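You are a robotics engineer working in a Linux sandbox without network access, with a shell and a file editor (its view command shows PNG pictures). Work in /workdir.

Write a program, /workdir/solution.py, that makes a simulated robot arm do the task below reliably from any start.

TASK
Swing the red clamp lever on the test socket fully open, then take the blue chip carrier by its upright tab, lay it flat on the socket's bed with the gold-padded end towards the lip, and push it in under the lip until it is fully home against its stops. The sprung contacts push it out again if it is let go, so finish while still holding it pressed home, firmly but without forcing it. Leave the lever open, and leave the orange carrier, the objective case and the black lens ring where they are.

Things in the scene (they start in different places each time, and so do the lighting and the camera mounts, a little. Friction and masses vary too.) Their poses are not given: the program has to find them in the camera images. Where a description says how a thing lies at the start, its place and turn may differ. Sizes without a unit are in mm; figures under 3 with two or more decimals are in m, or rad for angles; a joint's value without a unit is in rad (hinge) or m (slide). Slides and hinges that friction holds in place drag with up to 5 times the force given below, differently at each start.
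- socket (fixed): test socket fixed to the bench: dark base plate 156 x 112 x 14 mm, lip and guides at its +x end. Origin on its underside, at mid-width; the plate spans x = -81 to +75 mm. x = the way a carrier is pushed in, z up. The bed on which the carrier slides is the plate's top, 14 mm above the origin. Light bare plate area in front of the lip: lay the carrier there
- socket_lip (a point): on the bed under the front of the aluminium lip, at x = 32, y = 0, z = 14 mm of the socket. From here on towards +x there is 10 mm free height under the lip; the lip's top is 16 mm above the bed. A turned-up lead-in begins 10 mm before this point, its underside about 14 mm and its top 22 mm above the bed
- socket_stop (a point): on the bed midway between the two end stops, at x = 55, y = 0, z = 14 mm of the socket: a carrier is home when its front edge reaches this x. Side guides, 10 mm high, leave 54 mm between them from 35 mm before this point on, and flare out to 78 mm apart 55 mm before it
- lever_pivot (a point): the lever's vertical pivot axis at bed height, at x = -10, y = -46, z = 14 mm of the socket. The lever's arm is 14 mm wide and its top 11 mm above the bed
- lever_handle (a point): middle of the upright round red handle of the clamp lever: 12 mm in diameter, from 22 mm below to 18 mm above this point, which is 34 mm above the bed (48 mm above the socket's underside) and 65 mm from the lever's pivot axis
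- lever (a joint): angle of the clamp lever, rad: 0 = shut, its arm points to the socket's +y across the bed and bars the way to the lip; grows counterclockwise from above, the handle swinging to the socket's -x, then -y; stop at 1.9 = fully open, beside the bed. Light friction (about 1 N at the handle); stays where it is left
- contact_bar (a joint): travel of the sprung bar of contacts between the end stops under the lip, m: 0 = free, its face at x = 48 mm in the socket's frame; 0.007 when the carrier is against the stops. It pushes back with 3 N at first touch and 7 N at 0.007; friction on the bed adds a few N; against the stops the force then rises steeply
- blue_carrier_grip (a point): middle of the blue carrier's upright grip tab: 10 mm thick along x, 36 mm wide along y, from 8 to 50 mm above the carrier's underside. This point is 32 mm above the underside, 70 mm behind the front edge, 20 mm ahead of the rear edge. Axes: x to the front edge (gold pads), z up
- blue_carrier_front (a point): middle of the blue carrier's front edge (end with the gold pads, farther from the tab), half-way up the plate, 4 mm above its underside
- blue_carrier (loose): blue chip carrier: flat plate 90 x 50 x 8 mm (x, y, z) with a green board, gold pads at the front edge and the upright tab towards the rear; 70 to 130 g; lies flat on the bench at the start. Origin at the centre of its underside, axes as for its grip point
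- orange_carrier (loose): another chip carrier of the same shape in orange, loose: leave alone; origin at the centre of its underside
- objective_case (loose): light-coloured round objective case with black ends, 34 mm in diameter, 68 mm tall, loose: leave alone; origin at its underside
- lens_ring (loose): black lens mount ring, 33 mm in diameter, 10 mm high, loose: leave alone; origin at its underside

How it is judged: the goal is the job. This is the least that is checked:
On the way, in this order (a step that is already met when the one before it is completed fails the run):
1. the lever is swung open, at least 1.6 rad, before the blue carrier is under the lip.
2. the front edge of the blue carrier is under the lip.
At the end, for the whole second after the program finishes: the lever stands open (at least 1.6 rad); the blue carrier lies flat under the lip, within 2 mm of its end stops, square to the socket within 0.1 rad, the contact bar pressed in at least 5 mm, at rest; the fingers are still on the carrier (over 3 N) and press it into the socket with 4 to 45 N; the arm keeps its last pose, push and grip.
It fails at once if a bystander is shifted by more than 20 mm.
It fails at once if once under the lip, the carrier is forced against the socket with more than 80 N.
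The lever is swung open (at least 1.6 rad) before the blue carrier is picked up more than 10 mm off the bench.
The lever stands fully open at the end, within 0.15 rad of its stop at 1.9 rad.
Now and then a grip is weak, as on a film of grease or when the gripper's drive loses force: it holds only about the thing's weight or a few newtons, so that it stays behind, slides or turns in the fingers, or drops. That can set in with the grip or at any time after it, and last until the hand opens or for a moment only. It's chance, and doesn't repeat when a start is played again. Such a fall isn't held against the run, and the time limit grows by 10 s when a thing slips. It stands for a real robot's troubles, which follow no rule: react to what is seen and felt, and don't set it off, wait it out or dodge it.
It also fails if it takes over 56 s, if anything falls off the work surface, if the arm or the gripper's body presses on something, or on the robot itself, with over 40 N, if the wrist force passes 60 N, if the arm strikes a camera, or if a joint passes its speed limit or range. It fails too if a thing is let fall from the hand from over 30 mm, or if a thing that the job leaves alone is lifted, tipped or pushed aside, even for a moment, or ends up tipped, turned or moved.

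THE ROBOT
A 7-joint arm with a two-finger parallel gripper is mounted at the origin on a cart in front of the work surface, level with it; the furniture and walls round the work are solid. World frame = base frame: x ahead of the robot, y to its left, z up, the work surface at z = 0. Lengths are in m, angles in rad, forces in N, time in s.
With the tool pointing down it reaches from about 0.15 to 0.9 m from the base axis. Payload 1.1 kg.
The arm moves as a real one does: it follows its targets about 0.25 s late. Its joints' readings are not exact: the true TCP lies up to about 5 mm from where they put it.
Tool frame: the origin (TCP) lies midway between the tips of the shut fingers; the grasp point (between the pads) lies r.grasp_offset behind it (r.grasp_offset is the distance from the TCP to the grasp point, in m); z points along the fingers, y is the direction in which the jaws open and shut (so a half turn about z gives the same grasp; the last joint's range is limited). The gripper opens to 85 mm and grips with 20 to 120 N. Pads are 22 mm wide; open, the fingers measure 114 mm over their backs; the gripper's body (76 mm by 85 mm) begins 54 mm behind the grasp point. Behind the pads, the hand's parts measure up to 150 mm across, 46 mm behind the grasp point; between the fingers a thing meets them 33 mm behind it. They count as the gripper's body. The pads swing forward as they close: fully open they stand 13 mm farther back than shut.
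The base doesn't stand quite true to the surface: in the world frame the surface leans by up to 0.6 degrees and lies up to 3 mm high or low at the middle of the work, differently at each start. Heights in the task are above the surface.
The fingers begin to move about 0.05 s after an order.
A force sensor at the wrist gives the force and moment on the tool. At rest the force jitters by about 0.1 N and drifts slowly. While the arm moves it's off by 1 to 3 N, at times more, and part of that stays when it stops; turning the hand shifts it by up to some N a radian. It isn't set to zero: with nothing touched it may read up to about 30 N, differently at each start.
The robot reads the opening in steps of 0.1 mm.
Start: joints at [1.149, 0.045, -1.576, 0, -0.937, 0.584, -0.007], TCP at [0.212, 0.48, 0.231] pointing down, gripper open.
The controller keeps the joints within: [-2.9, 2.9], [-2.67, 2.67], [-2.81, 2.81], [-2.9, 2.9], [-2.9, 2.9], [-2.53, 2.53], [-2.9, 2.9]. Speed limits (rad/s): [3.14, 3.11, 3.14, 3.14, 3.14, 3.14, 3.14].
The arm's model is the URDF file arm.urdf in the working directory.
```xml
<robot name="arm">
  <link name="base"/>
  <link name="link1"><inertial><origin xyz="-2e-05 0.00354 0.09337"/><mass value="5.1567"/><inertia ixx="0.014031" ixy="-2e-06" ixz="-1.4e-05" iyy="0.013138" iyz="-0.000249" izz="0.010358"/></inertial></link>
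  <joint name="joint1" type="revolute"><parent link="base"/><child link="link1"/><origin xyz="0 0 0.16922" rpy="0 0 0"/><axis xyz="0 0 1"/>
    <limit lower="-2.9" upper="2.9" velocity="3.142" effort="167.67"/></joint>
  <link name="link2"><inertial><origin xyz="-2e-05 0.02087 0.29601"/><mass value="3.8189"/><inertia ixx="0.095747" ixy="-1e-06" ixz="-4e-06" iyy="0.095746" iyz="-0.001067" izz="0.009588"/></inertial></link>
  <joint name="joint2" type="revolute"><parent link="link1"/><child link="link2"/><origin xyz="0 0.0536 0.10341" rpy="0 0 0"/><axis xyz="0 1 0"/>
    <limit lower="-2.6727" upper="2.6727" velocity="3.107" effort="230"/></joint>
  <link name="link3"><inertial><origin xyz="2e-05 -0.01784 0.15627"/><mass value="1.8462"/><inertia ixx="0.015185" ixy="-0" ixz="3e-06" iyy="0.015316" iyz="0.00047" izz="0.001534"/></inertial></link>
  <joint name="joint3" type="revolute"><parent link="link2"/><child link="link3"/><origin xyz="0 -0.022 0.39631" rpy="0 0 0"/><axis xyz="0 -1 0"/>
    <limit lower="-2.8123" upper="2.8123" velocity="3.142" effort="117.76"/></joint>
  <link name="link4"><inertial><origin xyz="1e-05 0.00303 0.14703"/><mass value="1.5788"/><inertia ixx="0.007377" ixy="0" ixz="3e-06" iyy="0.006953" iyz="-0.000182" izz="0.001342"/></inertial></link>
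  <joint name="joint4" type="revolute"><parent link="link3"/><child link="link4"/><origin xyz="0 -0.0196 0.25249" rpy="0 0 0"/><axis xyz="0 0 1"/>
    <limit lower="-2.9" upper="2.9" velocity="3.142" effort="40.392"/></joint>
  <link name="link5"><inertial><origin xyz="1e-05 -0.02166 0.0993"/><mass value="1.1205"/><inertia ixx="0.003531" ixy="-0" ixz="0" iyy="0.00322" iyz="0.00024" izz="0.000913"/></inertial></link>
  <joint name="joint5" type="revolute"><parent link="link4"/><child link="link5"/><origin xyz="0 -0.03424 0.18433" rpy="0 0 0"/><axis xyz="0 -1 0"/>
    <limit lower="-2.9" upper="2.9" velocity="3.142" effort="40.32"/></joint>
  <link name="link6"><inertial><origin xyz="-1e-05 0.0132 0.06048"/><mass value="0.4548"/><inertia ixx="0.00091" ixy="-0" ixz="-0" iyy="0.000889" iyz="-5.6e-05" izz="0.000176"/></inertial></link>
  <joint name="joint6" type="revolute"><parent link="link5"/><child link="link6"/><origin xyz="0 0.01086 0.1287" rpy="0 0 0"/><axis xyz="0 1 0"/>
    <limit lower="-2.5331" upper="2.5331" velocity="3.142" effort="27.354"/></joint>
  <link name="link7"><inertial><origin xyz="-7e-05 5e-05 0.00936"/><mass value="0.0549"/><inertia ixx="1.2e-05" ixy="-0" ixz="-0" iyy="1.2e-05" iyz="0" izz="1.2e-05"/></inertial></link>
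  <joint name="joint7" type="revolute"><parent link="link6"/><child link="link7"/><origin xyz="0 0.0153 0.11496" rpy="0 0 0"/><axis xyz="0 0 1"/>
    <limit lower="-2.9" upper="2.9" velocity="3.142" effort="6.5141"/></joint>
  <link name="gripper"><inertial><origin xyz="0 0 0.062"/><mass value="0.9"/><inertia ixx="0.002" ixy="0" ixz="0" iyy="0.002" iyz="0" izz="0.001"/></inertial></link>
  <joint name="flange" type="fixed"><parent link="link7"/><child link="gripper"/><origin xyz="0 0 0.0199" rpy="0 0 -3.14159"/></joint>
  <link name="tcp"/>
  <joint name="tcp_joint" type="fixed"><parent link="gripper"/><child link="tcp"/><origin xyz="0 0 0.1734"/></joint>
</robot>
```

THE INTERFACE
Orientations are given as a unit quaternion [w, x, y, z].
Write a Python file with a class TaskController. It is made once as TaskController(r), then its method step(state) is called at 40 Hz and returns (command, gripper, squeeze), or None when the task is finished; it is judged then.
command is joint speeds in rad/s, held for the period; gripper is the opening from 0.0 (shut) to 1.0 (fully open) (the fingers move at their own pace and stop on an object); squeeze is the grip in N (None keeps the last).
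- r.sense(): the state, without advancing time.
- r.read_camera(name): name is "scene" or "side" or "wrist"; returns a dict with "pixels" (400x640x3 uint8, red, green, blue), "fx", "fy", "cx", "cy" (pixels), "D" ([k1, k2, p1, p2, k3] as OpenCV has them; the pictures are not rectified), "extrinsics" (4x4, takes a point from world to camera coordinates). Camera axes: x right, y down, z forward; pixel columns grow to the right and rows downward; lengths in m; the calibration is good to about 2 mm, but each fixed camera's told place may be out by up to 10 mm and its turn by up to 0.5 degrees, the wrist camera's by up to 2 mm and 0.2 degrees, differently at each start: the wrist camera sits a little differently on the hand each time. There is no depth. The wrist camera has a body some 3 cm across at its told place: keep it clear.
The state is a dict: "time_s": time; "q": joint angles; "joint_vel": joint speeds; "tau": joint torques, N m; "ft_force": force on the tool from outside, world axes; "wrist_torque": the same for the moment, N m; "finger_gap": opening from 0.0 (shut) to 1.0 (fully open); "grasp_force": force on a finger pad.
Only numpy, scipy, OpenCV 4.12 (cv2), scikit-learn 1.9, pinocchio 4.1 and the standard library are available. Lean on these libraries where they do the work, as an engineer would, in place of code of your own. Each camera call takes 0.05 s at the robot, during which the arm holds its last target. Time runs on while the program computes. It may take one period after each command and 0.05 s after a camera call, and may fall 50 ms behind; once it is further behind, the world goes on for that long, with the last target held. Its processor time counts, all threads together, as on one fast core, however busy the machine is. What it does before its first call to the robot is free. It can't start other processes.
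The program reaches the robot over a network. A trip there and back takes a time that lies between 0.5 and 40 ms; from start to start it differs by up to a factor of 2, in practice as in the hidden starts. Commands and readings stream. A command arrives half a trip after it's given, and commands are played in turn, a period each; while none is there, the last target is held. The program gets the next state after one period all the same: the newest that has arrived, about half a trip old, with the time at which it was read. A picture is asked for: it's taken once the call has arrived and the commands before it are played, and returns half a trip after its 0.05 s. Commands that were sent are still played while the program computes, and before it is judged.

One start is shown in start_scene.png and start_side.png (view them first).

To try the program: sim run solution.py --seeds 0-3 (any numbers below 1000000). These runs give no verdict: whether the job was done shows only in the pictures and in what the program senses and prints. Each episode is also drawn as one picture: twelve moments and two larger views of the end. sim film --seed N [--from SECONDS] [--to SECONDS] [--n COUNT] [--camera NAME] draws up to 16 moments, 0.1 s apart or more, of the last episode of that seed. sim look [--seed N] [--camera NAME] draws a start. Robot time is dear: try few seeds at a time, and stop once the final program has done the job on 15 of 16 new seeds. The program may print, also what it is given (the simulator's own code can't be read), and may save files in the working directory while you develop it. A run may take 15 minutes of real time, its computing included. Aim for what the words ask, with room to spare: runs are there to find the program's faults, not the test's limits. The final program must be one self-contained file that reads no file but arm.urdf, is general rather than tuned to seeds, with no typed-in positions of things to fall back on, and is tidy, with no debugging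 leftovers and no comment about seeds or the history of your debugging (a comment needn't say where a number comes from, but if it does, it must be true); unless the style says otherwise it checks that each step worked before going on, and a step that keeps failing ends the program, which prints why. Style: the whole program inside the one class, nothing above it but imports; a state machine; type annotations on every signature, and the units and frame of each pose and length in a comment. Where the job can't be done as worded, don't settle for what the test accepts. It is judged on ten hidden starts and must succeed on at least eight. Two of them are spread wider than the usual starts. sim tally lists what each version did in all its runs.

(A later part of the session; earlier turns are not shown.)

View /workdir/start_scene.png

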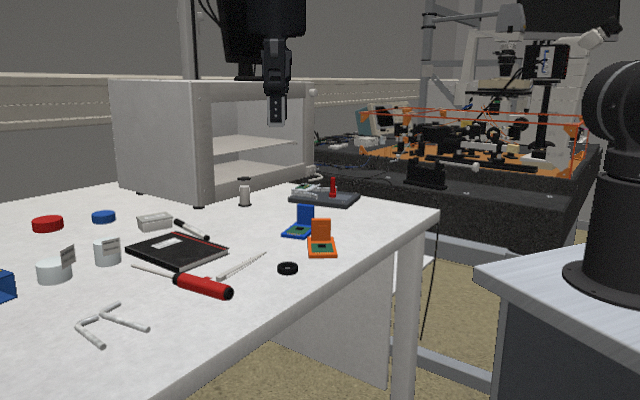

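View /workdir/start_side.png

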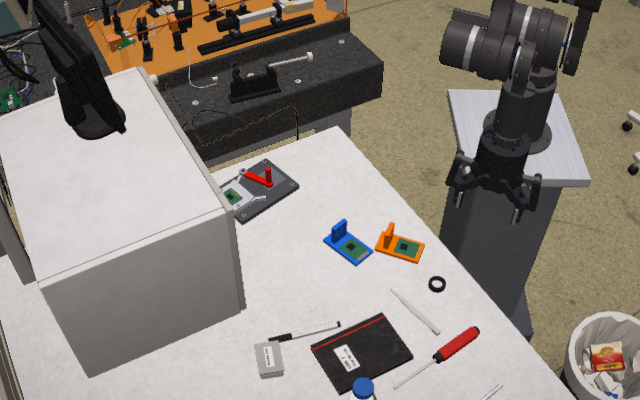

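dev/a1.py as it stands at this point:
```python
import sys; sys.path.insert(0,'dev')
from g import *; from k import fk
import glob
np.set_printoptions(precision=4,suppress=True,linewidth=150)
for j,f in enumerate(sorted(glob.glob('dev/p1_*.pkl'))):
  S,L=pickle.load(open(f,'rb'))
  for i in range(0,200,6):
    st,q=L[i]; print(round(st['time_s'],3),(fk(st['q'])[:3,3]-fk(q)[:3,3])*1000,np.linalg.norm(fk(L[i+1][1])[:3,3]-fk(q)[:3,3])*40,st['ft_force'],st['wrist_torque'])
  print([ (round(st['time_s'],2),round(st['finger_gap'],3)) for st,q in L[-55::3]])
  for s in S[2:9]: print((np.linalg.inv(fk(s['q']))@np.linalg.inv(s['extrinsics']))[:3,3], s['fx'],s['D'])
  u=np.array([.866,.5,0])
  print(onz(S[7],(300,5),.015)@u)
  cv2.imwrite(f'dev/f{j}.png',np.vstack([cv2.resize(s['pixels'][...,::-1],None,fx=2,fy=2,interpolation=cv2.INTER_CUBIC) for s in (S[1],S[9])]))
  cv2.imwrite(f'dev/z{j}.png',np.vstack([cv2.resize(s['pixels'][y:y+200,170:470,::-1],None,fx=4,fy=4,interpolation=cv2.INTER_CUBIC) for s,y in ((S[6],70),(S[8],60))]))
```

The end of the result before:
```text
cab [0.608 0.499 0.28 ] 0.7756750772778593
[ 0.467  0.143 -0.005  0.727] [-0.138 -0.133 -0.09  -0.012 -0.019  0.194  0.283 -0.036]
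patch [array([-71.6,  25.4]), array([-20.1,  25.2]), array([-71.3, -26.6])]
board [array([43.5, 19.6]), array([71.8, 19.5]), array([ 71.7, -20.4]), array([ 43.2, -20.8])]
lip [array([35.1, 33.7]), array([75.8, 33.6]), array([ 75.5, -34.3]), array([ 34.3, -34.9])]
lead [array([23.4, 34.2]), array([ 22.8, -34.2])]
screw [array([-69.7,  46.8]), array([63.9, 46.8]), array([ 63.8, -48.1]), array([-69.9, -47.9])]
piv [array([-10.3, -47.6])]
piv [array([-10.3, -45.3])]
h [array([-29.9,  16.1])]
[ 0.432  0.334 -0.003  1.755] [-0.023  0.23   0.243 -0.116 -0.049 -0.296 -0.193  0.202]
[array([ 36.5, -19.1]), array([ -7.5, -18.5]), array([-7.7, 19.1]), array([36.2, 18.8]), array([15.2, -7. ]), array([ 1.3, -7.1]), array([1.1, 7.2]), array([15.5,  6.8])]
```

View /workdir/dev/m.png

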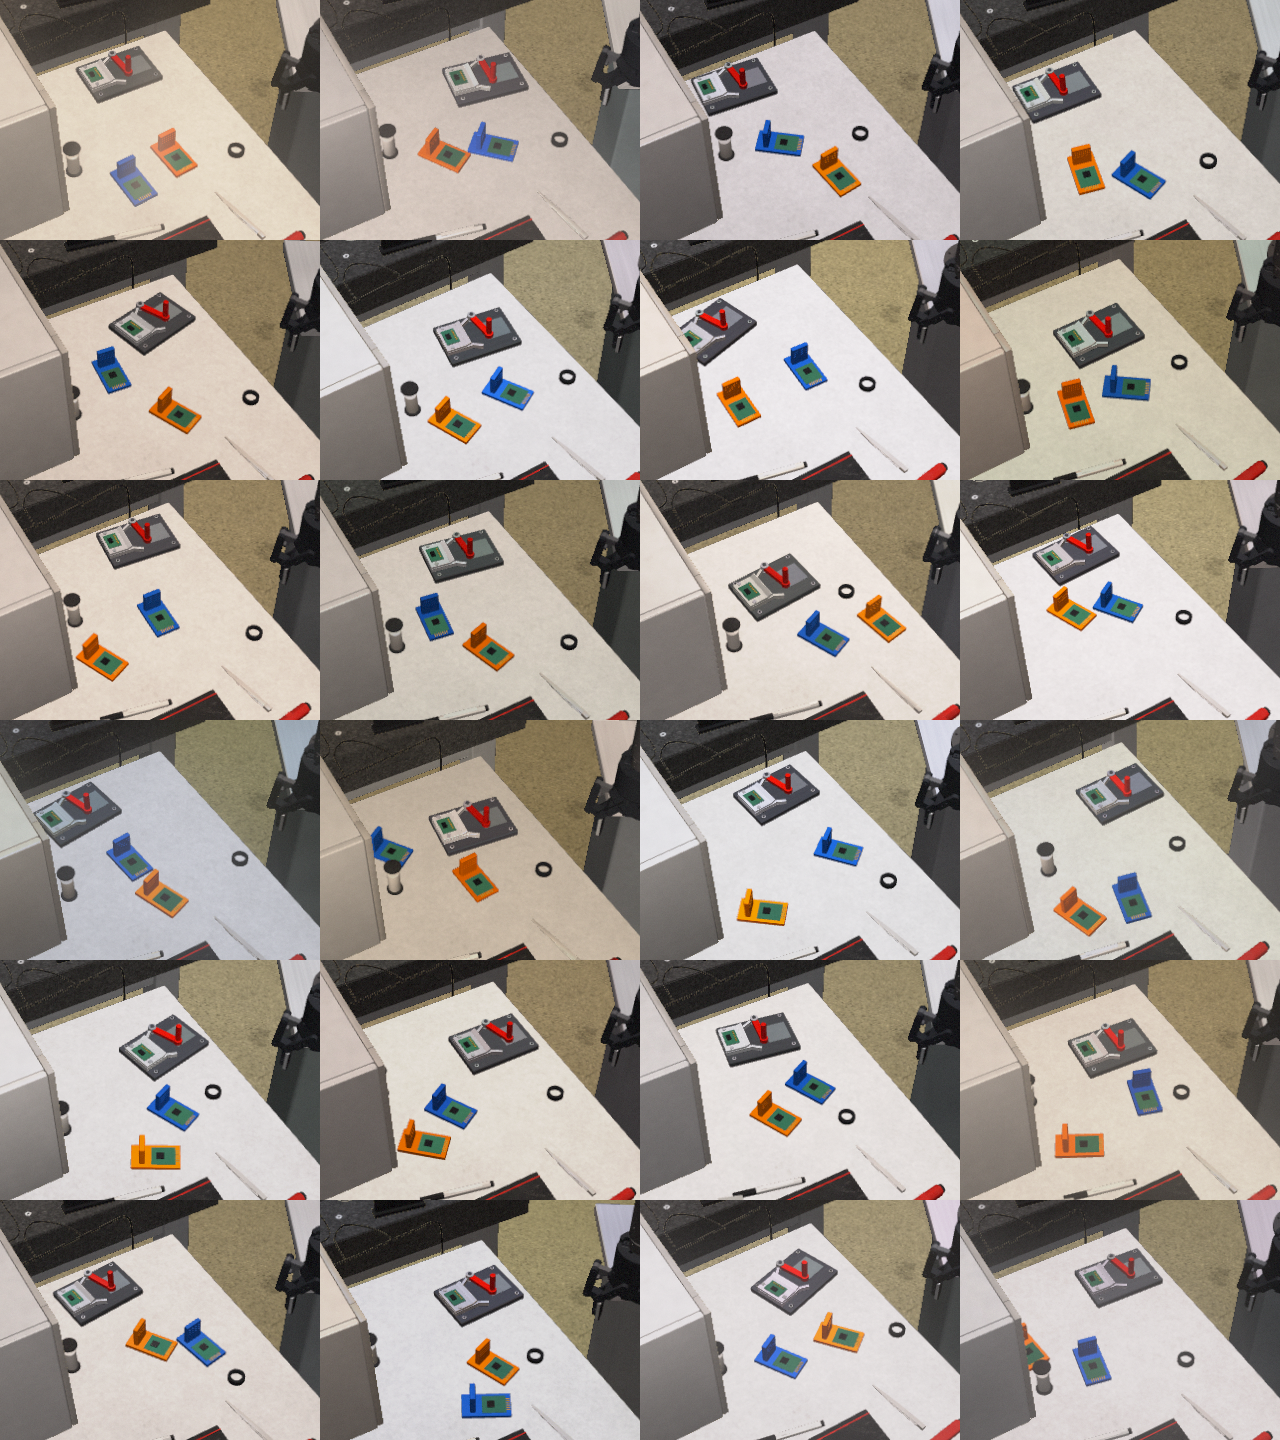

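```bash
cd /workdir; cat > solution.py <<'E'
from collections import Counter
from dataclasses import dataclass
from enum import Enum, auto
from itertools import product
from typing import Any, Callable, Generator

import cv2
import numpy as np
import pinocchio as pin
from scipy.optimize import least_squares


class TaskController:
    """Opens the socket's lever, then presses the blue carrier home and holds it there.

    A state machine: each state is a generator that yields one set of joint speeds per
    period and returns the next state, or raises Fault, which leads to its recovery state.

    Units are m, rad, N and s. Poses are pin.SE3. Frames: world (the robot's base), tool
    (the TCP), and socket and carrier as the task describes them.
    """

    class State(Enum):
        SURVEY = auto()
        MEASURE_SOCKET = auto()
        SWING_LEVER = auto()
        CHECK_LEVER = auto()
        MEASURE_CARRIER = auto()
        GRASP = auto()
        LIFT = auto()
        CARRY = auto()
        LAY = auto()
        SLIDE = auto()
        PRESS = auto()
        VERIFY = auto()
        LET_GO = auto()
        DONE = auto()

    class Fault(Exception):
        """A step did not work; the message says why."""

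    @dataclass
    class View:
        """A wrist picture, prepared for fitting."""
        camera: pin.SE3                  # m, pose of the camera in the world
        tool: pin.SE3                    # m, pose of the tool in the world
        matrix: np.ndarray               # px, camera matrix
        distortion: np.ndarray
        shades: dict[str, np.ndarray]    # how strongly each pixel has a colour
        masks: dict[str, np.ndarray]     # whether each pixel has a colour

    Motion = Generator[np.ndarray, None, Any]
    Box = tuple[str, tuple[float, float, float], tuple[float, float, float]]

    PERIOD = 0.025           # s
    LAG = 0.25               # s, of the arm behind its target
    MAX_FAULTS = 4           # per state
    JOINT_SPEED = 2.6        # rad/s
    TOOL_SPEED = 0.45        # m/s, peak, world
    TURN_SPEED = 2.1         # rad/s, peak
    MAX_TWIST = 2.6          # rad, of the tool's x axis from the bearing of the tool
    BUMP_FORCE = 18.0        # N, ends a free move

    # Where the hand first looks from, and where it tries next: TCP, m, world.
    LOOKOUTS = ((0.48, 0.28, 0.38), (0.47, 0.12, 0.40), (0.33, 0.33, 0.40))
    HOVER = 0.115            # m, TCP above the bench for close looks and moves
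    CARRY_HEIGHT = 0.082     # m, carrier's underside above the bench; clears all loose things

    # Shapes as boxes (colour, low corner, high corner), m, in the thing's own frame.
    # A box without height is a marking; a box without colour only hides others.
    SOCKET = (("dark", (-0.081, -0.056, 0.0), (0.075, 0.056, 0.014)),
              ("green", (0.0435, -0.020, 0.031), (0.0715, 0.020, 0.031)),
              ("", (0.020, -0.037, 0.014), (0.077, 0.037, 0.0305)),
              ("", (-0.022, -0.058, 0.014), (0.002, -0.034, 0.034)))
    CARRIER = (("blue", (-0.045, -0.025, 0.0), (0.045, 0.025, 0.008)),
               ("green", (-0.0075, -0.019, 0.0085), (0.0365, 0.019, 0.0085)),
               ("blue", (-0.030, -0.018, 0.008), (-0.020, 0.018, 0.050)))

    # Socket frame, m and rad.
    BED_Z = 0.014
    LAY_X = 0.006            # carrier's front edge when it is laid down
    LEAD_IN_X = 0.022
    BAR_X = 0.048
    STOP_X = 0.055
    PIVOT = (-0.010, -0.046, 0.0)
    LEVER_RADIUS = 0.065
    LEVER_ARM_Z = 0.025
    HANDLE_TOP_Z = 0.066
    HANDLE_DIAMETER = 0.012
    SWING_Z = 0.043          # TCP while it swings the lever
    LEVER_STOP = 1.9
    LEVER_OPEN = 1.82        # least angle that counts as fully open

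    # Carrier frame, m.
    FRONT = (0.045, 0.0, 0.0)
    GRIP = (-0.025, 0.0, 0.036)
    TAB_THICKNESS = 0.010
    LEAN = 0.3               # rad, about the jaws' axis: tucks the camera in over the carrier

    FULL_GAP = 0.085         # m, between the pads
    LEVER_GAP = 0.026        # m
    TAB_GAP = 0.032          # m
    SQUEEZE = 80.0           # N
    BED_FORCE = 3.0          # N, down on the bed while sliding
    HOME_FORCE = 20.0        # N, into the socket at the end

    def __init__(self, r: Any) -> None:
        cv2.setNumThreads(1)
        self.robot = r
        self.model = pin.buildModelFromUrdf("arm.urdf")
        self.data = self.model.createData()
        self.tcp = self.model.getFrameId("tcp")

        self.sensed: dict[str, Any] = {}
        self.joints = np.zeros(7)            # rad, the arm's target
        self.posture = np.zeros(7)           # rad, preferred joint angles
        self.goal = pin.SE3.Identity()       # m, target of the tool in the world
        self.gap = self.FULL_GAP             # m, ordered opening
        self.force_zero = np.zeros(3)        # N, world

        self.socket = pin.SE3.Identity()     # m, socket in the world
        self.carrier = pin.SE3.Identity()    # m, carrier in the world, as last seen
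        self.held = pin.SE3.Identity()       # m, carrier in the tool frame
        self.lever = 0.0                     # rad
        self.side = 1                        # +1: camera on the carrier's -y side
        self.socket_measured = False
        self.machine = self.run()

    def step(self, state: dict[str, Any]) -> tuple[np.ndarray, float, float] | None:
        self.sensed = state
        speeds = next(self.machine, None)
        if speeds is None:
            return None
        return speeds, self.gap / self.FULL_GAP, self.SQUEEZE

    # ------------------------------------------------------------------ state machine

    def run(self) -> Motion:
        """Plays the states until the job is done or one of them keeps failing."""
        S = self.State
        table = {  # state: (action, state after a fault)
            S.SURVEY: (self.survey, S.SURVEY),
            S.MEASURE_SOCKET: (self.measure_socket, S.SURVEY),
            S.SWING_LEVER: (self.swing_lever, S.MEASURE_SOCKET),
            S.CHECK_LEVER: (self.check_lever, S.MEASURE_SOCKET),
            S.MEASURE_CARRIER: (self.measure_carrier, S.SURVEY),
            S.GRASP: (self.grasp, S.LET_GO),
            S.LIFT: (self.lift, S.LET_GO),
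            S.CARRY: (self.carry, S.LET_GO),
            S.LAY: (self.lay, S.LET_GO),
            S.SLIDE: (self.slide, S.LET_GO),
            S.PRESS: (self.press, S.LET_GO),
            S.VERIFY: (self.verify, S.LET_GO),
            S.LET_GO: (self.let_go, S.LET_GO),
        }
        self.joints = np.array(self.sensed["q"])
        self.posture = self.joints.copy()
        self.goal = self.tool_pose(self.joints)
        self.tare()
        faults: Counter = Counter()
        state = S.SURVEY
        while state is not S.DONE:
            action, recovery = table[state]
            try:
                state = yield from action()
            except self.Fault as fault:
                faults[state] += 1
                self.say(f"{state.name} failed: {fault}")
                if faults[state] >= self.MAX_FAULTS:
                    self.say(f"giving up: {state.name} keeps failing")
                    return
                state = recovery

    def survey(self) -> Motion:
        """Finds the socket and the blue carrier from high above the bench."""
        self.gap = self.FULL_GAP
        yield from self.rise()
        for spot in self.LOOKOUTS:
            yield from self.move(self.upright(np.array(spot), np.arctan2(spot[1], spot[0])))
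            view = yield from self.look()
            socket = self.socket if self.socket_measured else self.detect(view, self.SOCKET)
            carrier = self.detect(view, self.CARRIER)
            if socket is not None and carrier is not None:
                break
        else:
            raise self.Fault(f"no {'socket' if socket is None else 'flat blue carrier'} in sight")
        self.socket, self.carrier = socket, carrier
        self.choose_side()
        if self.socket_measured and (self.lever_angle(view, socket) or 0.0) >= self.LEVER_OPEN:
            return self.State.MEASURE_CARRIER
        return self.State.MEASURE_SOCKET

    def measure_socket(self) -> Motion:
        """Measures socket and lever with the hand turned as it will be for the push,
        so that errors of the camera's mount cancel."""
        self.gap = self.FULL_GAP
        self.socket_measured = False
        yield from self.rise()
        yield from self.move(self.hover_over(self.seat(self.STOP_X + 0.01) * self.grip_pose()))
        view = yield from self.look()
        socket, match = self.fit(view, self.SOCKET, self.socket, "xyzY")
        lever = self.lever_angle(view, socket)
        if match < 0.6 or lever is None:
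            raise self.Fault(f"socket and lever not made out (outline match {match:.2f})")
        self.socket, self.lever, self.socket_measured = socket, lever, True
        self.say(f"socket at {socket.translation.round(4)} m, lever at {lever:.2f} rad")
        return self.State.MEASURE_CARRIER if lever >= self.LEVER_OPEN else self.State.SWING_LEVER

    def swing_lever(self) -> Motion:
        """Straddles the handle with the jaws and pushes it round until it meets its stop."""
        play = (self.LEVER_GAP - self.HANDLE_DIAMETER) / 2 / self.LEVER_RADIUS  # rad
        side = min((1, -1), key=lambda s: max(abs(self.twist(self.lever_pose(a, s)))
                                              for a in (self.lever, self.LEVER_STOP)))
        self.gap = self.LEVER_GAP
        start = self.lever_pose(self.lever, side)
        yield from self.move(self.raised(start, 0.04))
        yield from self.settle(0.003)
        yield from self.move(start, speed=0.1, bump=10.0)
        yield from self.settle(0.003)

        near = max(self.LEVER_STOP + play - 0.09, self.lever)  # rad, of the hand
        yield from self.follow(lambda s: self.lever_pose(self.lever + s * (near - self.lever), side),
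                               0.4 + 1.2 * (near - self.lever), self.BUMP_FORCE)
        yield from self.settle(0.002)
        angle = near
        while angle < self.LEVER_STOP + play + 0.1:
            forward = self.socket.rotation @ [-np.cos(angle), -np.sin(angle), 0.0]
            if -self.force() @ forward > 9.0:
                break
            angle += 0.12 * self.PERIOD
            yield self.aim(self.lever_pose(angle, side))
        yield from self.move(self.lever_pose(angle - play, side), bump=40.0)
        return self.State.CHECK_LEVER

    def check_lever(self) -> Motion:
        """Lifts the hand off the handle and reads the lever's angle."""
        yield from self.rise()
        self.gap = self.FULL_GAP
        middle = self.socket.act(np.array([-0.055, -0.03, self.HOVER + 0.02]))  # m, world
        yield from self.move(pin.SE3(self.goal.rotation, middle))
        view = yield from self.look()
        lever = self.lever_angle(view, self.fit(view, self.SOCKET, self.socket, "xyzY")[0])
        if lever is None or lever < self.LEVER_OPEN:
            raise self.Fault(f"the lever is not seen fully open (angle: {lever})")
        self.lever = lever
        self.say(f"lever open at {lever:.2f} rad")
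        return self.State.MEASURE_CARRIER

    def measure_carrier(self) -> Motion:
        """Measures the carrier from above its tab; after a slip it may not lie level."""
        self.gap = self.FULL_GAP
        yield from self.move(self.hover_over(self.levelled(self.carrier) * self.grip_pose()))
        view = yield from self.look()
        seeds = (self.levelled(self.carrier), self.detect(view, self.CARRIER))
        pose, match = max((self.fit(view, self.CARRIER, seed, "xyzY") for seed in seeds
                           if seed is not None), key=lambda fit: fit[1])
        tilted, tilted_match = self.fit(view, self.CARRIER, pose, "xyzRPY")
        if self.tilt(tilted) > 0.08 and tilted_match > match + 0.03:
            pose, match = tilted, tilted_match
        if match < 0.55 or self.tilt(pose) > 0.6:
            raise self.Fault(f"no carrier to grasp (match {match:.2f}, tilt {self.tilt(pose):.2f})")
        self.carrier = pose
        self.say(f"carrier at {pose.translation.round(4)} m, tilt {self.tilt(pose):.2f} rad")
        return self.State.GRASP

    def grasp(self) -> Motion:
        """Takes the tab by its broad faces, so that the push does not rest on friction."""
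        self.gap = self.TAB_GAP
        self.held = self.grip_pose().inverse()
        grip = self.carrier * self.grip_pose()
        yield from self.move(self.raised(grip, 0.045))
        yield from self.settle(0.004)
        yield from self.move(grip, speed=0.12, bump=10.0)
        yield from self.settle(0.0015)
        self.gap = 0.0
        yield from self.wait(0.7)
        self.check_grip()
        self.held = yield from self.see_held()
        x, y, _ = self.front_edge()
        turn = pin.log3(self.socket.rotation.T @ self.carrier.rotation)  # rad, socket frame
        if x > -0.01 and x < self.STOP_X and abs(y) < 0.005 and np.linalg.norm(turn) < 0.1:
            return self.State.LAY
        return self.State.LIFT

    def lift(self) -> Motion:
        """Lifts the carrier a little and checks that it has come along."""
        before = self.held
        yield from self.move(self.raised(self.goal, 0.015), holding=True)
        self.held = yield from self.see_held()
        slip = np.linalg.norm(self.held.translation - before.translation)  # m
        if slip > 0.004:
            raise self.Fault(f"the carrier slid {slip * 1000:.0f} mm in the fingers")
        return self.State.CARRY

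    def carry(self) -> Motion:
        """Carries the carrier over everything else to just above the bed."""
        here = self.goal * self.held
        there = self.seat(self.LAY_X)
        bench = self.socket.translation[2]  # m, world
        for pose in (here, there):
            over = self.raised(pose, bench + self.CARRY_HEIGHT - pose.translation[2])
            yield from self.move(over * self.held.inverse(), speed=0.35, holding=True)
        yield from self.move(self.raised(there, 0.03) * self.held.inverse(), speed=0.2, holding=True)
        self.held = yield from self.see_held()
        return self.State.LAY

    def lay(self) -> Motion:
        """Lowers the carrier in front of the lip until the bed is felt."""
        x, _, z = self.front_edge()
        seat = self.seat(max(x, self.LAY_X))
        if z > self.BED_Z + 0.005:
            yield from self.move(self.raised(seat, 0.004) * self.held.inverse(), speed=0.1,
                                 bump=8.0, holding=True)
        else:
            yield from self.move(self.raised(seat, z + 0.001 - self.BED_Z) * self.held.inverse(),
                                 holding=True)
        yield from self.settle(0.0015)
        self.tare()
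        while self.socket_force()[2] < self.BED_FORCE:
            if self.front_edge()[2] < self.BED_Z - 0.008:
                raise self.Fault("the bed is not felt")
            self.check_grip()
            yield self.nudge(np.array([0.0, 0.0, -0.005]))
        yield self.nudge(np.array([0.0, 0.0, 0.005 * self.LAG / self.PERIOD * 0.7]))
        self.say(f"laid down, front edge at {self.front_edge().round(4)} m in the socket")
        return self.State.SLIDE

    def slide(self) -> Motion:
        """Slides the carrier between the guides and under the lip, up to the contacts."""
        while (left := self.BAR_X - self.front_edge(self.goal)[0]) > 0.0:
            self.check_grip()
            if -self.socket_force()[0] > self.HOME_FORCE:
                raise self.Fault(f"the carrier is stuck at x = {self.front_edge()[0]:.3f} m")
            yield self.glide(min(0.02, 0.005 + 1.5 * left))
        return self.State.PRESS

    def press(self) -> Motion:
        """Pushes on against the contacts until the stops hold the wanted force steadily."""
        deadline = self.sensed["time_s"] + 7.0
        steady = 0.0  # s
        while steady < 0.4:
            self.check_grip()
            if self.sensed["time_s"] > deadline or self.front_edge()[0] > self.STOP_X + 0.008:
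                raise self.Fault("the stops are not felt")
            short = self.HOME_FORCE + self.socket_force()[0]  # N
            steady = steady + self.PERIOD if abs(short) < 3.0 else 0.0
            yield self.glide(np.clip(0.0002 * short, -0.004, 0.004))
        return self.State.VERIFY

    def verify(self) -> Motion:
        """Checks by sight and by feel that the carrier is home and still pressed."""
        self.held = yield from self.see_held()
        yield from self.wait(0.1)
        self.check_grip()
        x, y, z = self.front_edge()
        push = -self.socket_force()[0]
        if abs(x - self.STOP_X) > 0.003 or abs(y) > 0.005 or abs(z - self.BED_Z) > 0.006:
            raise self.Fault(f"not home: front edge at {x:.4f}, {y:.4f}, {z:.4f} m")
        if abs(push - self.HOME_FORCE) > 6.0:
            return self.State.PRESS
        self.say(f"home: front edge at x = {x:.4f} m, pressed with {push:.1f} N")
        return self.State.DONE

    def let_go(self) -> Motion:
        """Sets down whatever is still in the fingers, opens them and backs away."""
        yield from self.wait(0.3)
        self.gap = self.TAB_GAP
        yield from self.wait(0.5)
        yield from self.rise()
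        return self.State.SURVEY

    # ------------------------------------------------------------------ geometry

    @staticmethod
    def upright(position: np.ndarray, yaw: float) -> pin.SE3:
        """Tool pointing down at position (m), its x axis at yaw (rad), in the same frame."""
        return pin.SE3(pin.rpy.rpyToMatrix(np.pi, 0.0, yaw), position)

    @staticmethod
    def raised(pose: pin.SE3, height: float) -> pin.SE3:
        """The pose (world) moved up by height (m)."""
        return pin.SE3(pose.rotation, pose.translation + [0.0, 0.0, height])

    @staticmethod
    def yaw(pose: pin.SE3) -> float:
        """Heading of the pose's x axis, rad, world."""
        return float(np.arctan2(pose.rotation[1, 0], pose.rotation[0, 0]))

    @staticmethod
    def tilt(pose: pin.SE3) -> float:
        """Angle between the pose's z axis and the world's, rad."""
        return float(np.arccos(np.clip(pose.rotation[2, 2], -1.0, 1.0)))

    def levelled(self, pose: pin.SE3) -> pin.SE3:
        """The pose (world) without its tilt."""
        return pin.SE3(pin.rpy.rpyToMatrix(0.0, 0.0, self.yaw(pose)), pose.translation)

    def twist(self, pose: pin.SE3) -> float:
        """Heading of a tool pose (world) from its bearing, rad: about the last joint's angle."""
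        bearing = np.arctan2(pose.translation[1], pose.translation[0])
        return float((self.yaw(pose) - bearing + np.pi) % (2 * np.pi) - np.pi)

    def hover_over(self, pose: pin.SE3) -> pin.SE3:
        """The tool pose (world) moved to the height for close looks."""
        return self.raised(pose, self.socket.translation[2] + self.HOVER - pose.translation[2])

    def grip_pose(self) -> pin.SE3:
        """The tool in the carrier's frame when it holds the tab, m."""
        at_tab = self.upright(np.array(self.GRIP), -self.side * np.pi / 2)
        lean = pin.rpy.rpyToMatrix(0.0, self.LEAN, 0.0)
        return at_tab * pin.SE3(lean, lean @ [0.0, 0.0, self.robot.grasp_offset])

    def choose_side(self) -> None:
        """Picks that of the two equal grasps which the last joint reaches best."""
        costs = {}
        for self.side in (1, -1):
            at_pick = abs(self.twist(self.carrier * self.grip_pose()))
            at_socket = abs(self.twist(self.seat(self.STOP_X) * self.grip_pose()))
            costs[self.side] = (max(at_pick, at_socket, self.MAX_TWIST), at_pick)
        self.side = min(costs, key=costs.get)

    def seat(self, x: float) -> pin.SE3:
        """The carrier in the world when it lies on the bed, front edge at the socket's x (m)."""
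        return self.socket * pin.SE3(np.eye(3), np.array([x, 0.0, self.BED_Z]) - self.FRONT)

    def lever_pose(self, angle: float, side: int) -> pin.SE3:
        """The tool in the world with its jaws round the handle at a lever angle (rad)."""
        spot = self.on_lever(np.array([angle]), self.LEVER_RADIUS, self.SWING_Z)[0]
        return self.socket * self.upright(spot, angle - side * np.pi / 2)

    def on_lever(self, angles: np.ndarray, radius: float, z: float) -> np.ndarray:
        """A point of the lever (radius and z in m) at each of the angles: m, socket frame."""
        return self.PIVOT + np.c_[-radius * np.sin(angles), radius * np.cos(angles),
                                  np.full(len(angles), z)]

    def front_edge(self, tool: pin.SE3 | None = None) -> np.ndarray:
        """The held carrier's lower front edge (m, socket frame) at the sensed tool pose,
        or at the given one (world)."""
        tool = self.tool_pose(self.sensed["q"]) if tool is None else tool
        return self.socket.actInv(tool * self.held).act(np.array(self.FRONT))

    # ------------------------------------------------------------------ feeling

    def say(self, text: str) -> None:
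        print(f"[{self.sensed['time_s']:5.1f} s] {text}")

    def tare(self) -> None:
        self.force_zero = np.array(self.sensed["ft_force"])

    def force(self) -> np.ndarray:
        """Force on the tool since the last tare, N, world."""
        return self.sensed["ft_force"] - self.force_zero

    def socket_force(self) -> np.ndarray:
        """Force on the tool since the last tare, N, socket frame."""
        return self.socket.rotation.T @ self.force()

    def check_grip(self) -> None:
        """Raises Fault unless the jaws are firmly shut on something as thick as the tab."""
        gap = self.sensed["finger_gap"] * self.FULL_GAP  # m
        if abs(gap - self.TAB_THICKNESS) > 0.004:
            raise self.Fault(f"the tab is not in the jaws (gap {gap * 1000:.1f} mm)")

    # ------------------------------------------------------------------ moving

    def tool_pose(self, joints: np.ndarray) -> pin.SE3:
        """The tool in the world (m) at the joint angles (rad)."""
        pin.framesForwardKinematics(self.model, self.data, np.asarray(joints))
        return self.data.oMf[self.tcp].copy()

    def aim(self, goal: pin.SE3) -> np.ndarray:
        """Joint speeds (rad/s) that bring the arm's target to a tool pose (world) in one period."""
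        joints = self.joints.copy()
        drift = 0.01 * (self.posture - joints) * [0, 0, 0, 0, 1, 1, 0]  # rad, keeps the wrist bent
        for _ in range(3):
            pose = self.tool_pose(joints)
            error = np.r_[goal.translation - pose.translation,
                          pin.log3(goal.rotation @ pose.rotation.T)]
            jacobian = pin.computeFrameJacobian(self.model, self.data, joints, self.tcp,
                                                pin.LOCAL_WORLD_ALIGNED)
            joints += drift + jacobian.T @ np.linalg.solve(
                jacobian @ jacobian.T + 1e-5 * np.eye(6), error - jacobian @ drift)
            drift = np.zeros(7)
        joints = np.clip(joints, self.model.lowerPositionLimit + 0.05,
                         self.model.upperPositionLimit - 0.05)
        speeds = (joints - self.joints) / self.PERIOD
        speeds /= max(1.0, np.abs(speeds).max() / self.JOINT_SPEED)
        self.joints = self.joints + speeds * self.PERIOD
        self.goal = goal
        return speeds

    def follow(self, path: Callable[[float], pin.SE3], duration: float, bump: float,
               holding: bool = False) -> Motion:
        """Runs smoothly along path(0..1), tool poses in the world, in duration (s).
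        Stops with a Fault on a force over bump (N), or if a held carrier is lost."""
        self.tare()
        count = int(np.ceil(duration / self.PERIOD))
        for index in range(1, count + 1):
            if holding:
                self.check_grip()
            if (force := np.linalg.norm(self.force())) > bump:
                yield from self.give_way()
                raise self.Fault(f"bumped into something with {force:.0f} N")
            yield self.aim(path(0.5 - 0.5 * np.cos(np.pi * index / count)))

    def move(self, end: pin.SE3, speed: float = TOOL_SPEED, bump: float = BUMP_FORCE,
             holding: bool = False) -> Motion:
        """Moves in a straight line to a tool pose (world) at up to speed (m/s), turning
        the way round that keeps the last joint within its range."""
        start = self.goal
        shift = end.translation - start.translation  # m, world
        swing = (np.arctan2(end.translation[1], end.translation[0])
                 - np.arctan2(start.translation[1], start.translation[0]))
        turn = swing + self.twist(end) - self.twist(start)  # rad, about the world's z
        lean = pin.log3((pin.rpy.rpyToMatrix(0.0, 0.0, turn) @ start.rotation).T @ end.rotation)

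        def path(share: float) -> pin.SE3:
            rotation = pin.rpy.rpyToMatrix(0.0, 0.0, share * turn) @ start.rotation
            return pin.SE3(rotation @ pin.exp3(share * lean), start.translation + share * shift)

        duration = np.pi / 2 * max(np.linalg.norm(shift) / speed, abs(turn) / self.TURN_SPEED,
                                   np.linalg.norm(lean), 0.25)
        yield from self.follow(path, duration, bump, holding)

    def rise(self) -> Motion:
        """Goes straight up to the height at which the hand can move freely."""
        if self.goal.translation[2] < self.socket.translation[2] + self.HOVER - 0.005:
            yield from self.move(self.hover_over(self.goal), speed=0.25, bump=35.0)

    def give_way(self) -> Motion:
        """Takes the target back to where the arm is, and a little away from a contact."""
        pose = self.tool_pose(self.sensed["q"])
        away = 0.002 * self.force() / np.linalg.norm(self.force())  # m, world
        for _ in range(12):
            yield self.aim(pin.SE3(pose.rotation, pose.translation + away))

    def wait(self, duration: float) -> Motion:
        for _ in range(round(duration / self.PERIOD)):
            yield np.zeros(7)

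    def settle(self, tolerance: float) -> Motion:
        """Waits, for a second at most, until the tool is within tolerance (m) of its target."""
        for _ in range(round(1.0 / self.PERIOD)):
            error = self.goal.actInv(self.tool_pose(self.sensed["q"]))
            if max(np.linalg.norm(error.translation),
                   0.1 * np.linalg.norm(pin.log3(error.rotation))) < tolerance:
                return
            yield np.zeros(7)

    def nudge(self, velocity: np.ndarray) -> np.ndarray:
        """Joint speeds (rad/s) for one period at a tool velocity (m/s, socket frame)."""
        shift = self.socket.rotation @ velocity * self.PERIOD
        return self.aim(pin.SE3(self.goal.rotation, self.goal.translation + shift))

    def glide(self, speed: float) -> np.ndarray:
        """One period along the socket's x at speed (m/s), resting lightly on the bed and
        yielding sideways to the guides."""
        _, side, up = self.socket_force()
        side -= np.clip(side, -1.5, 1.5)
        return self.nudge(np.array([speed, np.clip(0.0006 * side, -0.01, 0.01),
                                    np.clip(0.00015 * (up - self.BED_FORCE), -0.003, 0.003)]))

    # ------------------------------------------------------------------ seeing

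    def look(self) -> Motion:
        """Lets the arm come to rest and returns a View."""
        yield from self.settle(0.002)
        picture = self.robot.read_camera("wrist")
        self.sensed = self.robot.sense()
        return self.prepare(picture, self.tool_pose(self.sensed["q"]))

    def prepare(self, picture: dict[str, Any], tool: pin.SE3) -> View:
        """Evens out haze and tint, taking the hand as black and the bench as white."""
        pixels = cv2.GaussianBlur(picture["pixels"].astype(np.float32), (3, 3), 0.7)
        few = pixels[::8, ::8].reshape(-1, 3)
        few = few[np.argsort(few.sum(axis=1))]
        black = 0.8 * np.median(few[:len(few) // 10], axis=0)
        white = np.median(few[-len(few) // 4:], axis=0)
        rgb = np.maximum((pixels - black) / (white - black), 0.0)
        red, green, blue = cv2.split(rgb)
        hue, saturation, value = cv2.split(cv2.cvtColor(rgb, cv2.COLOR_RGB2HSV))
        coloured = (saturation > 0.35) & (saturation * value > 0.12)
        masks = {"red": coloured & ((hue < 14) | (hue > 340)),
                 "green": coloured & (hue > 115) & (hue < 185),
                 "blue": coloured & (saturation > 0.45) & (hue > 200) & (hue < 250)}
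        masks["dark"] = (value < 0.72) & ~masks["blue"]
        shades = {"dark": -(red + green + blue) / 3,
                  "green": 2 * green - red - blue,
                  "blue": (blue - red) / (blue + red + 0.3)}
        matrix = np.array([[picture["fx"], 0.0, picture["cx"]],
                           [0.0, picture["fy"], picture["cy"]], [0.0, 0.0, 1.0]])
        camera = pin.SE3(np.asarray(picture["extrinsics"])).inverse()
        return self.View(camera, tool, matrix, np.asarray(picture["D"]), shades,
                         {name: mask.astype(np.float32) for name, mask in masks.items()})

    @staticmethod
    def project(view: View, pose: pin.SE3, points: np.ndarray) -> np.ndarray:
        """Pixels of points (m) given in the frame of a pose (world)."""
        seen = view.camera.actInv(pose)
        return cv2.projectPoints(points, pin.log3(seen.rotation), seen.translation,
                                 view.matrix, view.distortion)[0][:, 0]

    @staticmethod
    def sample(image: np.ndarray, pixels: np.ndarray) -> np.ndarray:
        """The image's values at an (n, m, 2) array of pixels."""
        return cv2.remap(image, pixels.astype(np.float32), None, cv2.INTER_LINEAR,
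                         borderMode=cv2.BORDER_REPLICATE)

    def detect(self, view: View, shape: tuple[Box, ...]) -> pin.SE3 | None:
        """Pose (world) of a thing lying level on the bench, or None. Each green patch is tried
        as its board, at the heading that puts its plate on pixels of the plate's colour."""
        (colour, low, high), (_, board_low, board_high) = shape[:2]
        board = np.add(board_low, board_high) / 2  # m, the thing's frame
        grid = np.array(list(product(np.linspace(low[0] + 0.003, high[0] - 0.003, 12),
                                     np.linspace(low[1] + 0.003, high[1] - 0.003, 9), [high[2]])))
        for _, part_low, part_high in (box for box in shape if box[0] != colour):
            grid = grid[~np.all((grid >= part_low)[:, :2] & (grid <= part_high)[:, :2], axis=1)]
        _, _, stats, centres = cv2.connectedComponentsWithStats(view.masks["green"].astype(np.uint8))
        best, best_match = None, 0.55
        for centre in centres[1:][stats[1:, cv2.CC_STAT_AREA] > 60]:
            ray = view.camera.rotation @ np.r_[
                cv2.undistortPoints(centre[None, None], view.matrix, view.distortion)[0, 0], 1.0]
            spot = view.camera.translation + ray * (board[2] - view.camera.translation[2]) / ray[2]
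            turns = [pin.rpy.rpyToMatrix(0.0, 0.0, yaw) for yaw in np.arange(0.0, 2 * np.pi, 0.1)]
            poses = [pin.SE3(turn, spot - turn @ board) for turn in turns]
            pixels = np.array([self.project(view, pose, grid) for pose in poses])
            cover = self.sample(view.masks[colour], pixels).mean(axis=1)
            if cover.max() > 0.5:
                pose, match = self.fit(view, shape, poses[cover.argmax()], "xyY")
                pose, match = self.fit(view, shape, pose, "xyzY")
                if match > best_match:
                    best, best_match = pose, match
        return best

    @staticmethod
    def outline(shape: tuple[Box, ...], eye: np.ndarray) -> tuple[np.ndarray, ...]:
        """Points on the shape's outline as seen from eye, the same points a little along their
        edges, the middles of their boxes (all m, the shape's frame), and their colours."""
        parts = []
        for index, (colour, *corners) in enumerate(shape):
            low, high = corners = np.array(corners)
            facing = np.array([eye < low, eye > high])
            flat = low[2] == high[2]
            for along, i, j in product(range(3 if colour else 0), (0, 1), (0, 1)):
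                a, b = (axis for axis in range(3) if axis != along)
                on_outline = (along < 2 and j == 1) if flat else facing[i, a] != facing[j, b]
                if not on_outline:
                    continue
                steps = np.arange(low[along] + 0.003, high[along] - 0.002, 0.003)
                points = np.zeros((len(steps), 3))
                points[:, along], points[:, a], points[:, b] = steps, corners[i, a], corners[j, b]
                for other, (_, other_low, other_high) in enumerate(shape):
                    if other != index and other_low[2] < other_high[2]:
                        hits = (np.array([other_low, other_high])[:, None] - eye) / (points - eye)
                        enter, leave = hits.min(axis=0).max(axis=1), hits.max(axis=0).min(axis=1)
                        points = points[(enter > leave) | (flat & (enter > 1.0))]
                parts.append((points, points + 0.001 * np.eye(3)[along],
                              np.tile((low + high) / 2, (len(points), 1)),
                              np.full(len(points), colour)))
        return tuple(np.concatenate(column) for column in zip(*parts))

    def fit(self, view: View, shape: tuple[Box, ...], pose: pin.SE3,
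            freedom: str) -> tuple[pin.SE3, float]:
        """Refines a pose (world) so that the shape's outline lies on the picture's edges.
        freedom names what may change: x, y, z, Roll, Pitch, Yaw, in the shape's frame.
        Returns the pose and the share of the outline that matches."""
        basis = np.diag([0.001] * 3 + [0.02] * 3)[:, ["xyzRPY".index(name) for name in freedom]]
        match = 0.0
        for reach in (14, 9, 5, 3):  # px, searched to each side of the outline
            points, ahead, middles, colours = self.outline(shape, pose.actInv(view.camera.translation))
            pixels = self.project(view, pose, points)
            normals = (self.project(view, pose, ahead) - pixels)[:, ::-1] * [1.0, -1.0]
            normals /= np.linalg.norm(normals, axis=1, keepdims=True)
            outward = np.sum(normals * (pixels - self.project(view, pose, middles)), axis=1)
            normals *= np.sign(outward)[:, None]

            offsets = np.arange(-reach, reach + 0.1, 0.25)  # px, outward
            lines = pixels[:, None] + offsets[None, :, None] * normals[:, None]
            drop = np.zeros(lines.shape[:2])
            for colour in set(colours):
                rows = colours == colour
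                inner, outer = (self.sample(view.shades[colour], lines[rows] + by * normals[rows, None])
                                for by in (-1.0, 1.0))
                drop[rows] = inner - outer
            peak = np.argmax(drop * (1.0 - 0.4 * (offsets / reach) ** 2), axis=1)
            found = drop[np.arange(len(peak)), peak] > 0.06
            if found.sum() < 15:
                return pose, 0.0
            edges = pixels + offsets[peak, None] * normals

            def misses(change: np.ndarray) -> np.ndarray:
                moved = self.project(view, pose * pin.exp6(basis @ change), points[found])
                return np.sum((moved - edges[found]) * normals[found], axis=1)

            result = least_squares(misses, np.zeros(len(freedom)), loss="cauchy",
                                   f_scale=reach / 5, max_nfev=12, xtol=1e-3, ftol=1e-3)
            pose = pose * pin.exp6(basis @ result.x)
            match = np.sum(np.abs(result.fun) < 1.2) / len(points)
        return pose, float(match)

    def lever_angle(self, view: View, socket: pin.SE3) -> float | None:
        """The angle (rad) at which arm and handle lie on red pixels, or None if there is none."""
        angles = np.arange(-0.15, self.LEVER_STOP + 0.2, 0.005)
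        spine = [(radius, self.LEVER_ARM_Z) for radius in np.linspace(0.02, self.LEVER_RADIUS, 8)]
        spine += [(self.LEVER_RADIUS, z) for z in np.linspace(0.035, self.HANDLE_TOP_Z - 0.004, 4)]
        pixels = np.array([self.project(view, socket, self.on_lever(angles, *spot)) for spot in spine])
        cover = self.sample(cv2.GaussianBlur(view.masks["red"], (0, 0), 3.0), pixels).mean(axis=0)
        if cover.max() < 0.55:
            return None
        return float(np.mean(angles[cover > 0.9 * cover.max()]))

    def see_held(self) -> Motion:
        """Returns the carrier's pose in the tool frame (m), as the camera sees it."""
        view = yield from self.look()
        pose, match = self.fit(view, self.CARRIER, view.tool * self.held, "xyzR")
        self.check_grip()
        if match < 0.3:
            raise self.Fault(f"the carrier is not where it was gripped (match {match:.2f})")
        return view.tool.actInv(pose)
E
cat > dev/t1.py <<'E'
import sys,glob,pickle,time,numpy as np,cv2,types
sys.path.insert(0,'.')
from solution import *
np.set_printoptions(precision=1,suppress=True)
c=TaskController(types.SimpleNamespace(grasp_offset=.0187))
for f in sorted(glob.glob('dev/p1_*.pkl')):
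    S,L=pickle.load(open(f,'rb'))
    for s in S[2:9]:
        t=time.process_time(); v=c.prepare(s,c.tool_pose(s['q'])); o=''
        for sh in (c.SOCKET,c.CARRIER):
            p=c.detect(v,sh)
            if p is None: o+=' None'; continue
            p,m=c.fit(v,sh,p,'xyzY'); p6,m6=c.fit(v,sh,p,'xyzRPY')
            o+=f' | {p.translation*1e3} {c.yaw(p):.3f} m{m:.2f} t{c.tilt(p6):.3f} m{m6:.2f}'
            if sh is c.SOCKET: o+=f' L{c.lever_angle(v,p)}'[:8]
        print(o,round(time.process_time()-t,2))
    print()
c.side=1; print(c.grip_pose())
E
python3 dev/t1.py
```

```text
 | [466.3 196.  -11.7] 0.578 m0.65 t0.061 m0.70 L0.0600 | [605.1 337.6 -20.7] 2.532 m0.72 t0.085 m0.72 0.55
 | [463.5 206.4 -13.1] 0.583 m1.00 t0.026 m1.00 L0.0675 | [594.1 353.3 -18.4] 2.526 m0.86 t0.061 m0.90 0.37
 | [463.8 207.4  -7.8] 0.584 m0.99 t0.016 m1.00 L0.0725 None 0.15
 | [463.3 207.1  -6.6] 0.587 m0.99 t0.013 m0.99 L0.0875 | [592.6 354.9  -7.9] 2.511 m0.68 t0.060 m0.79 0.44
 | [463.5 208.3  -6.9] 0.583 m0.99 t0.022 m1.00 L0.0800 | [594.  355.3  -8.6] 2.531 m0.77 t0.053 m0.81 0.53
 None | [587.5 351.7  -6.9] 2.520 m0.98 t0.056 m0.96 0.48
 None | [587.5 351.7  -5.9] 2.521 m0.98 t0.091 m1.00 0.35

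 None | [442.9 318.2 -21.7] 1.759 m0.94 t0.024 m0.93 0.43
 | [463.7 141.5  -9.9] 0.724 m0.99 t0.016 m1.00 L0.2900 | [432.1 336.8 -19. ] 1.757 m0.96 t0.118 m1.00 0.54
 | [465.1 144.   -4.8] 0.726 m1.00 t0.003 m1.00 L0.2950 | [433.1 342.7 -10.5] 1.754 m0.92 t0.017 m0.96 0.45
 | [466.5 146.1  -3.7] 0.727 m0.98 t0.022 m0.97 L0.3075 None 0.24
 | [466.8 142.8  -3.9] 0.725 m1.00 t0.014 m1.00 L0.3000 None 0.25
 | [463.6 139.8  -5.6] 0.722 m0.81 t0.026 m0.83 L0.3100 | [432.2 334.1  -5.9] 1.752 m1.00 t0.049 m1.00 0.41
 | [463.2 139.2  -5.3] 0.723 m0.84 t0.023 m0.90 L0.3025 | [432.2 334.   -4.8] 1.754 m0.99 t0.052 m1.00 0.34

  R =
 2.48318e-16           -1 -5.13763e-17
   -0.955336 -2.22045e-16     -0.29552
     0.29552  1.22465e-16    -0.955336
  p =      -0.025 -0.00552623   0.0181352
```

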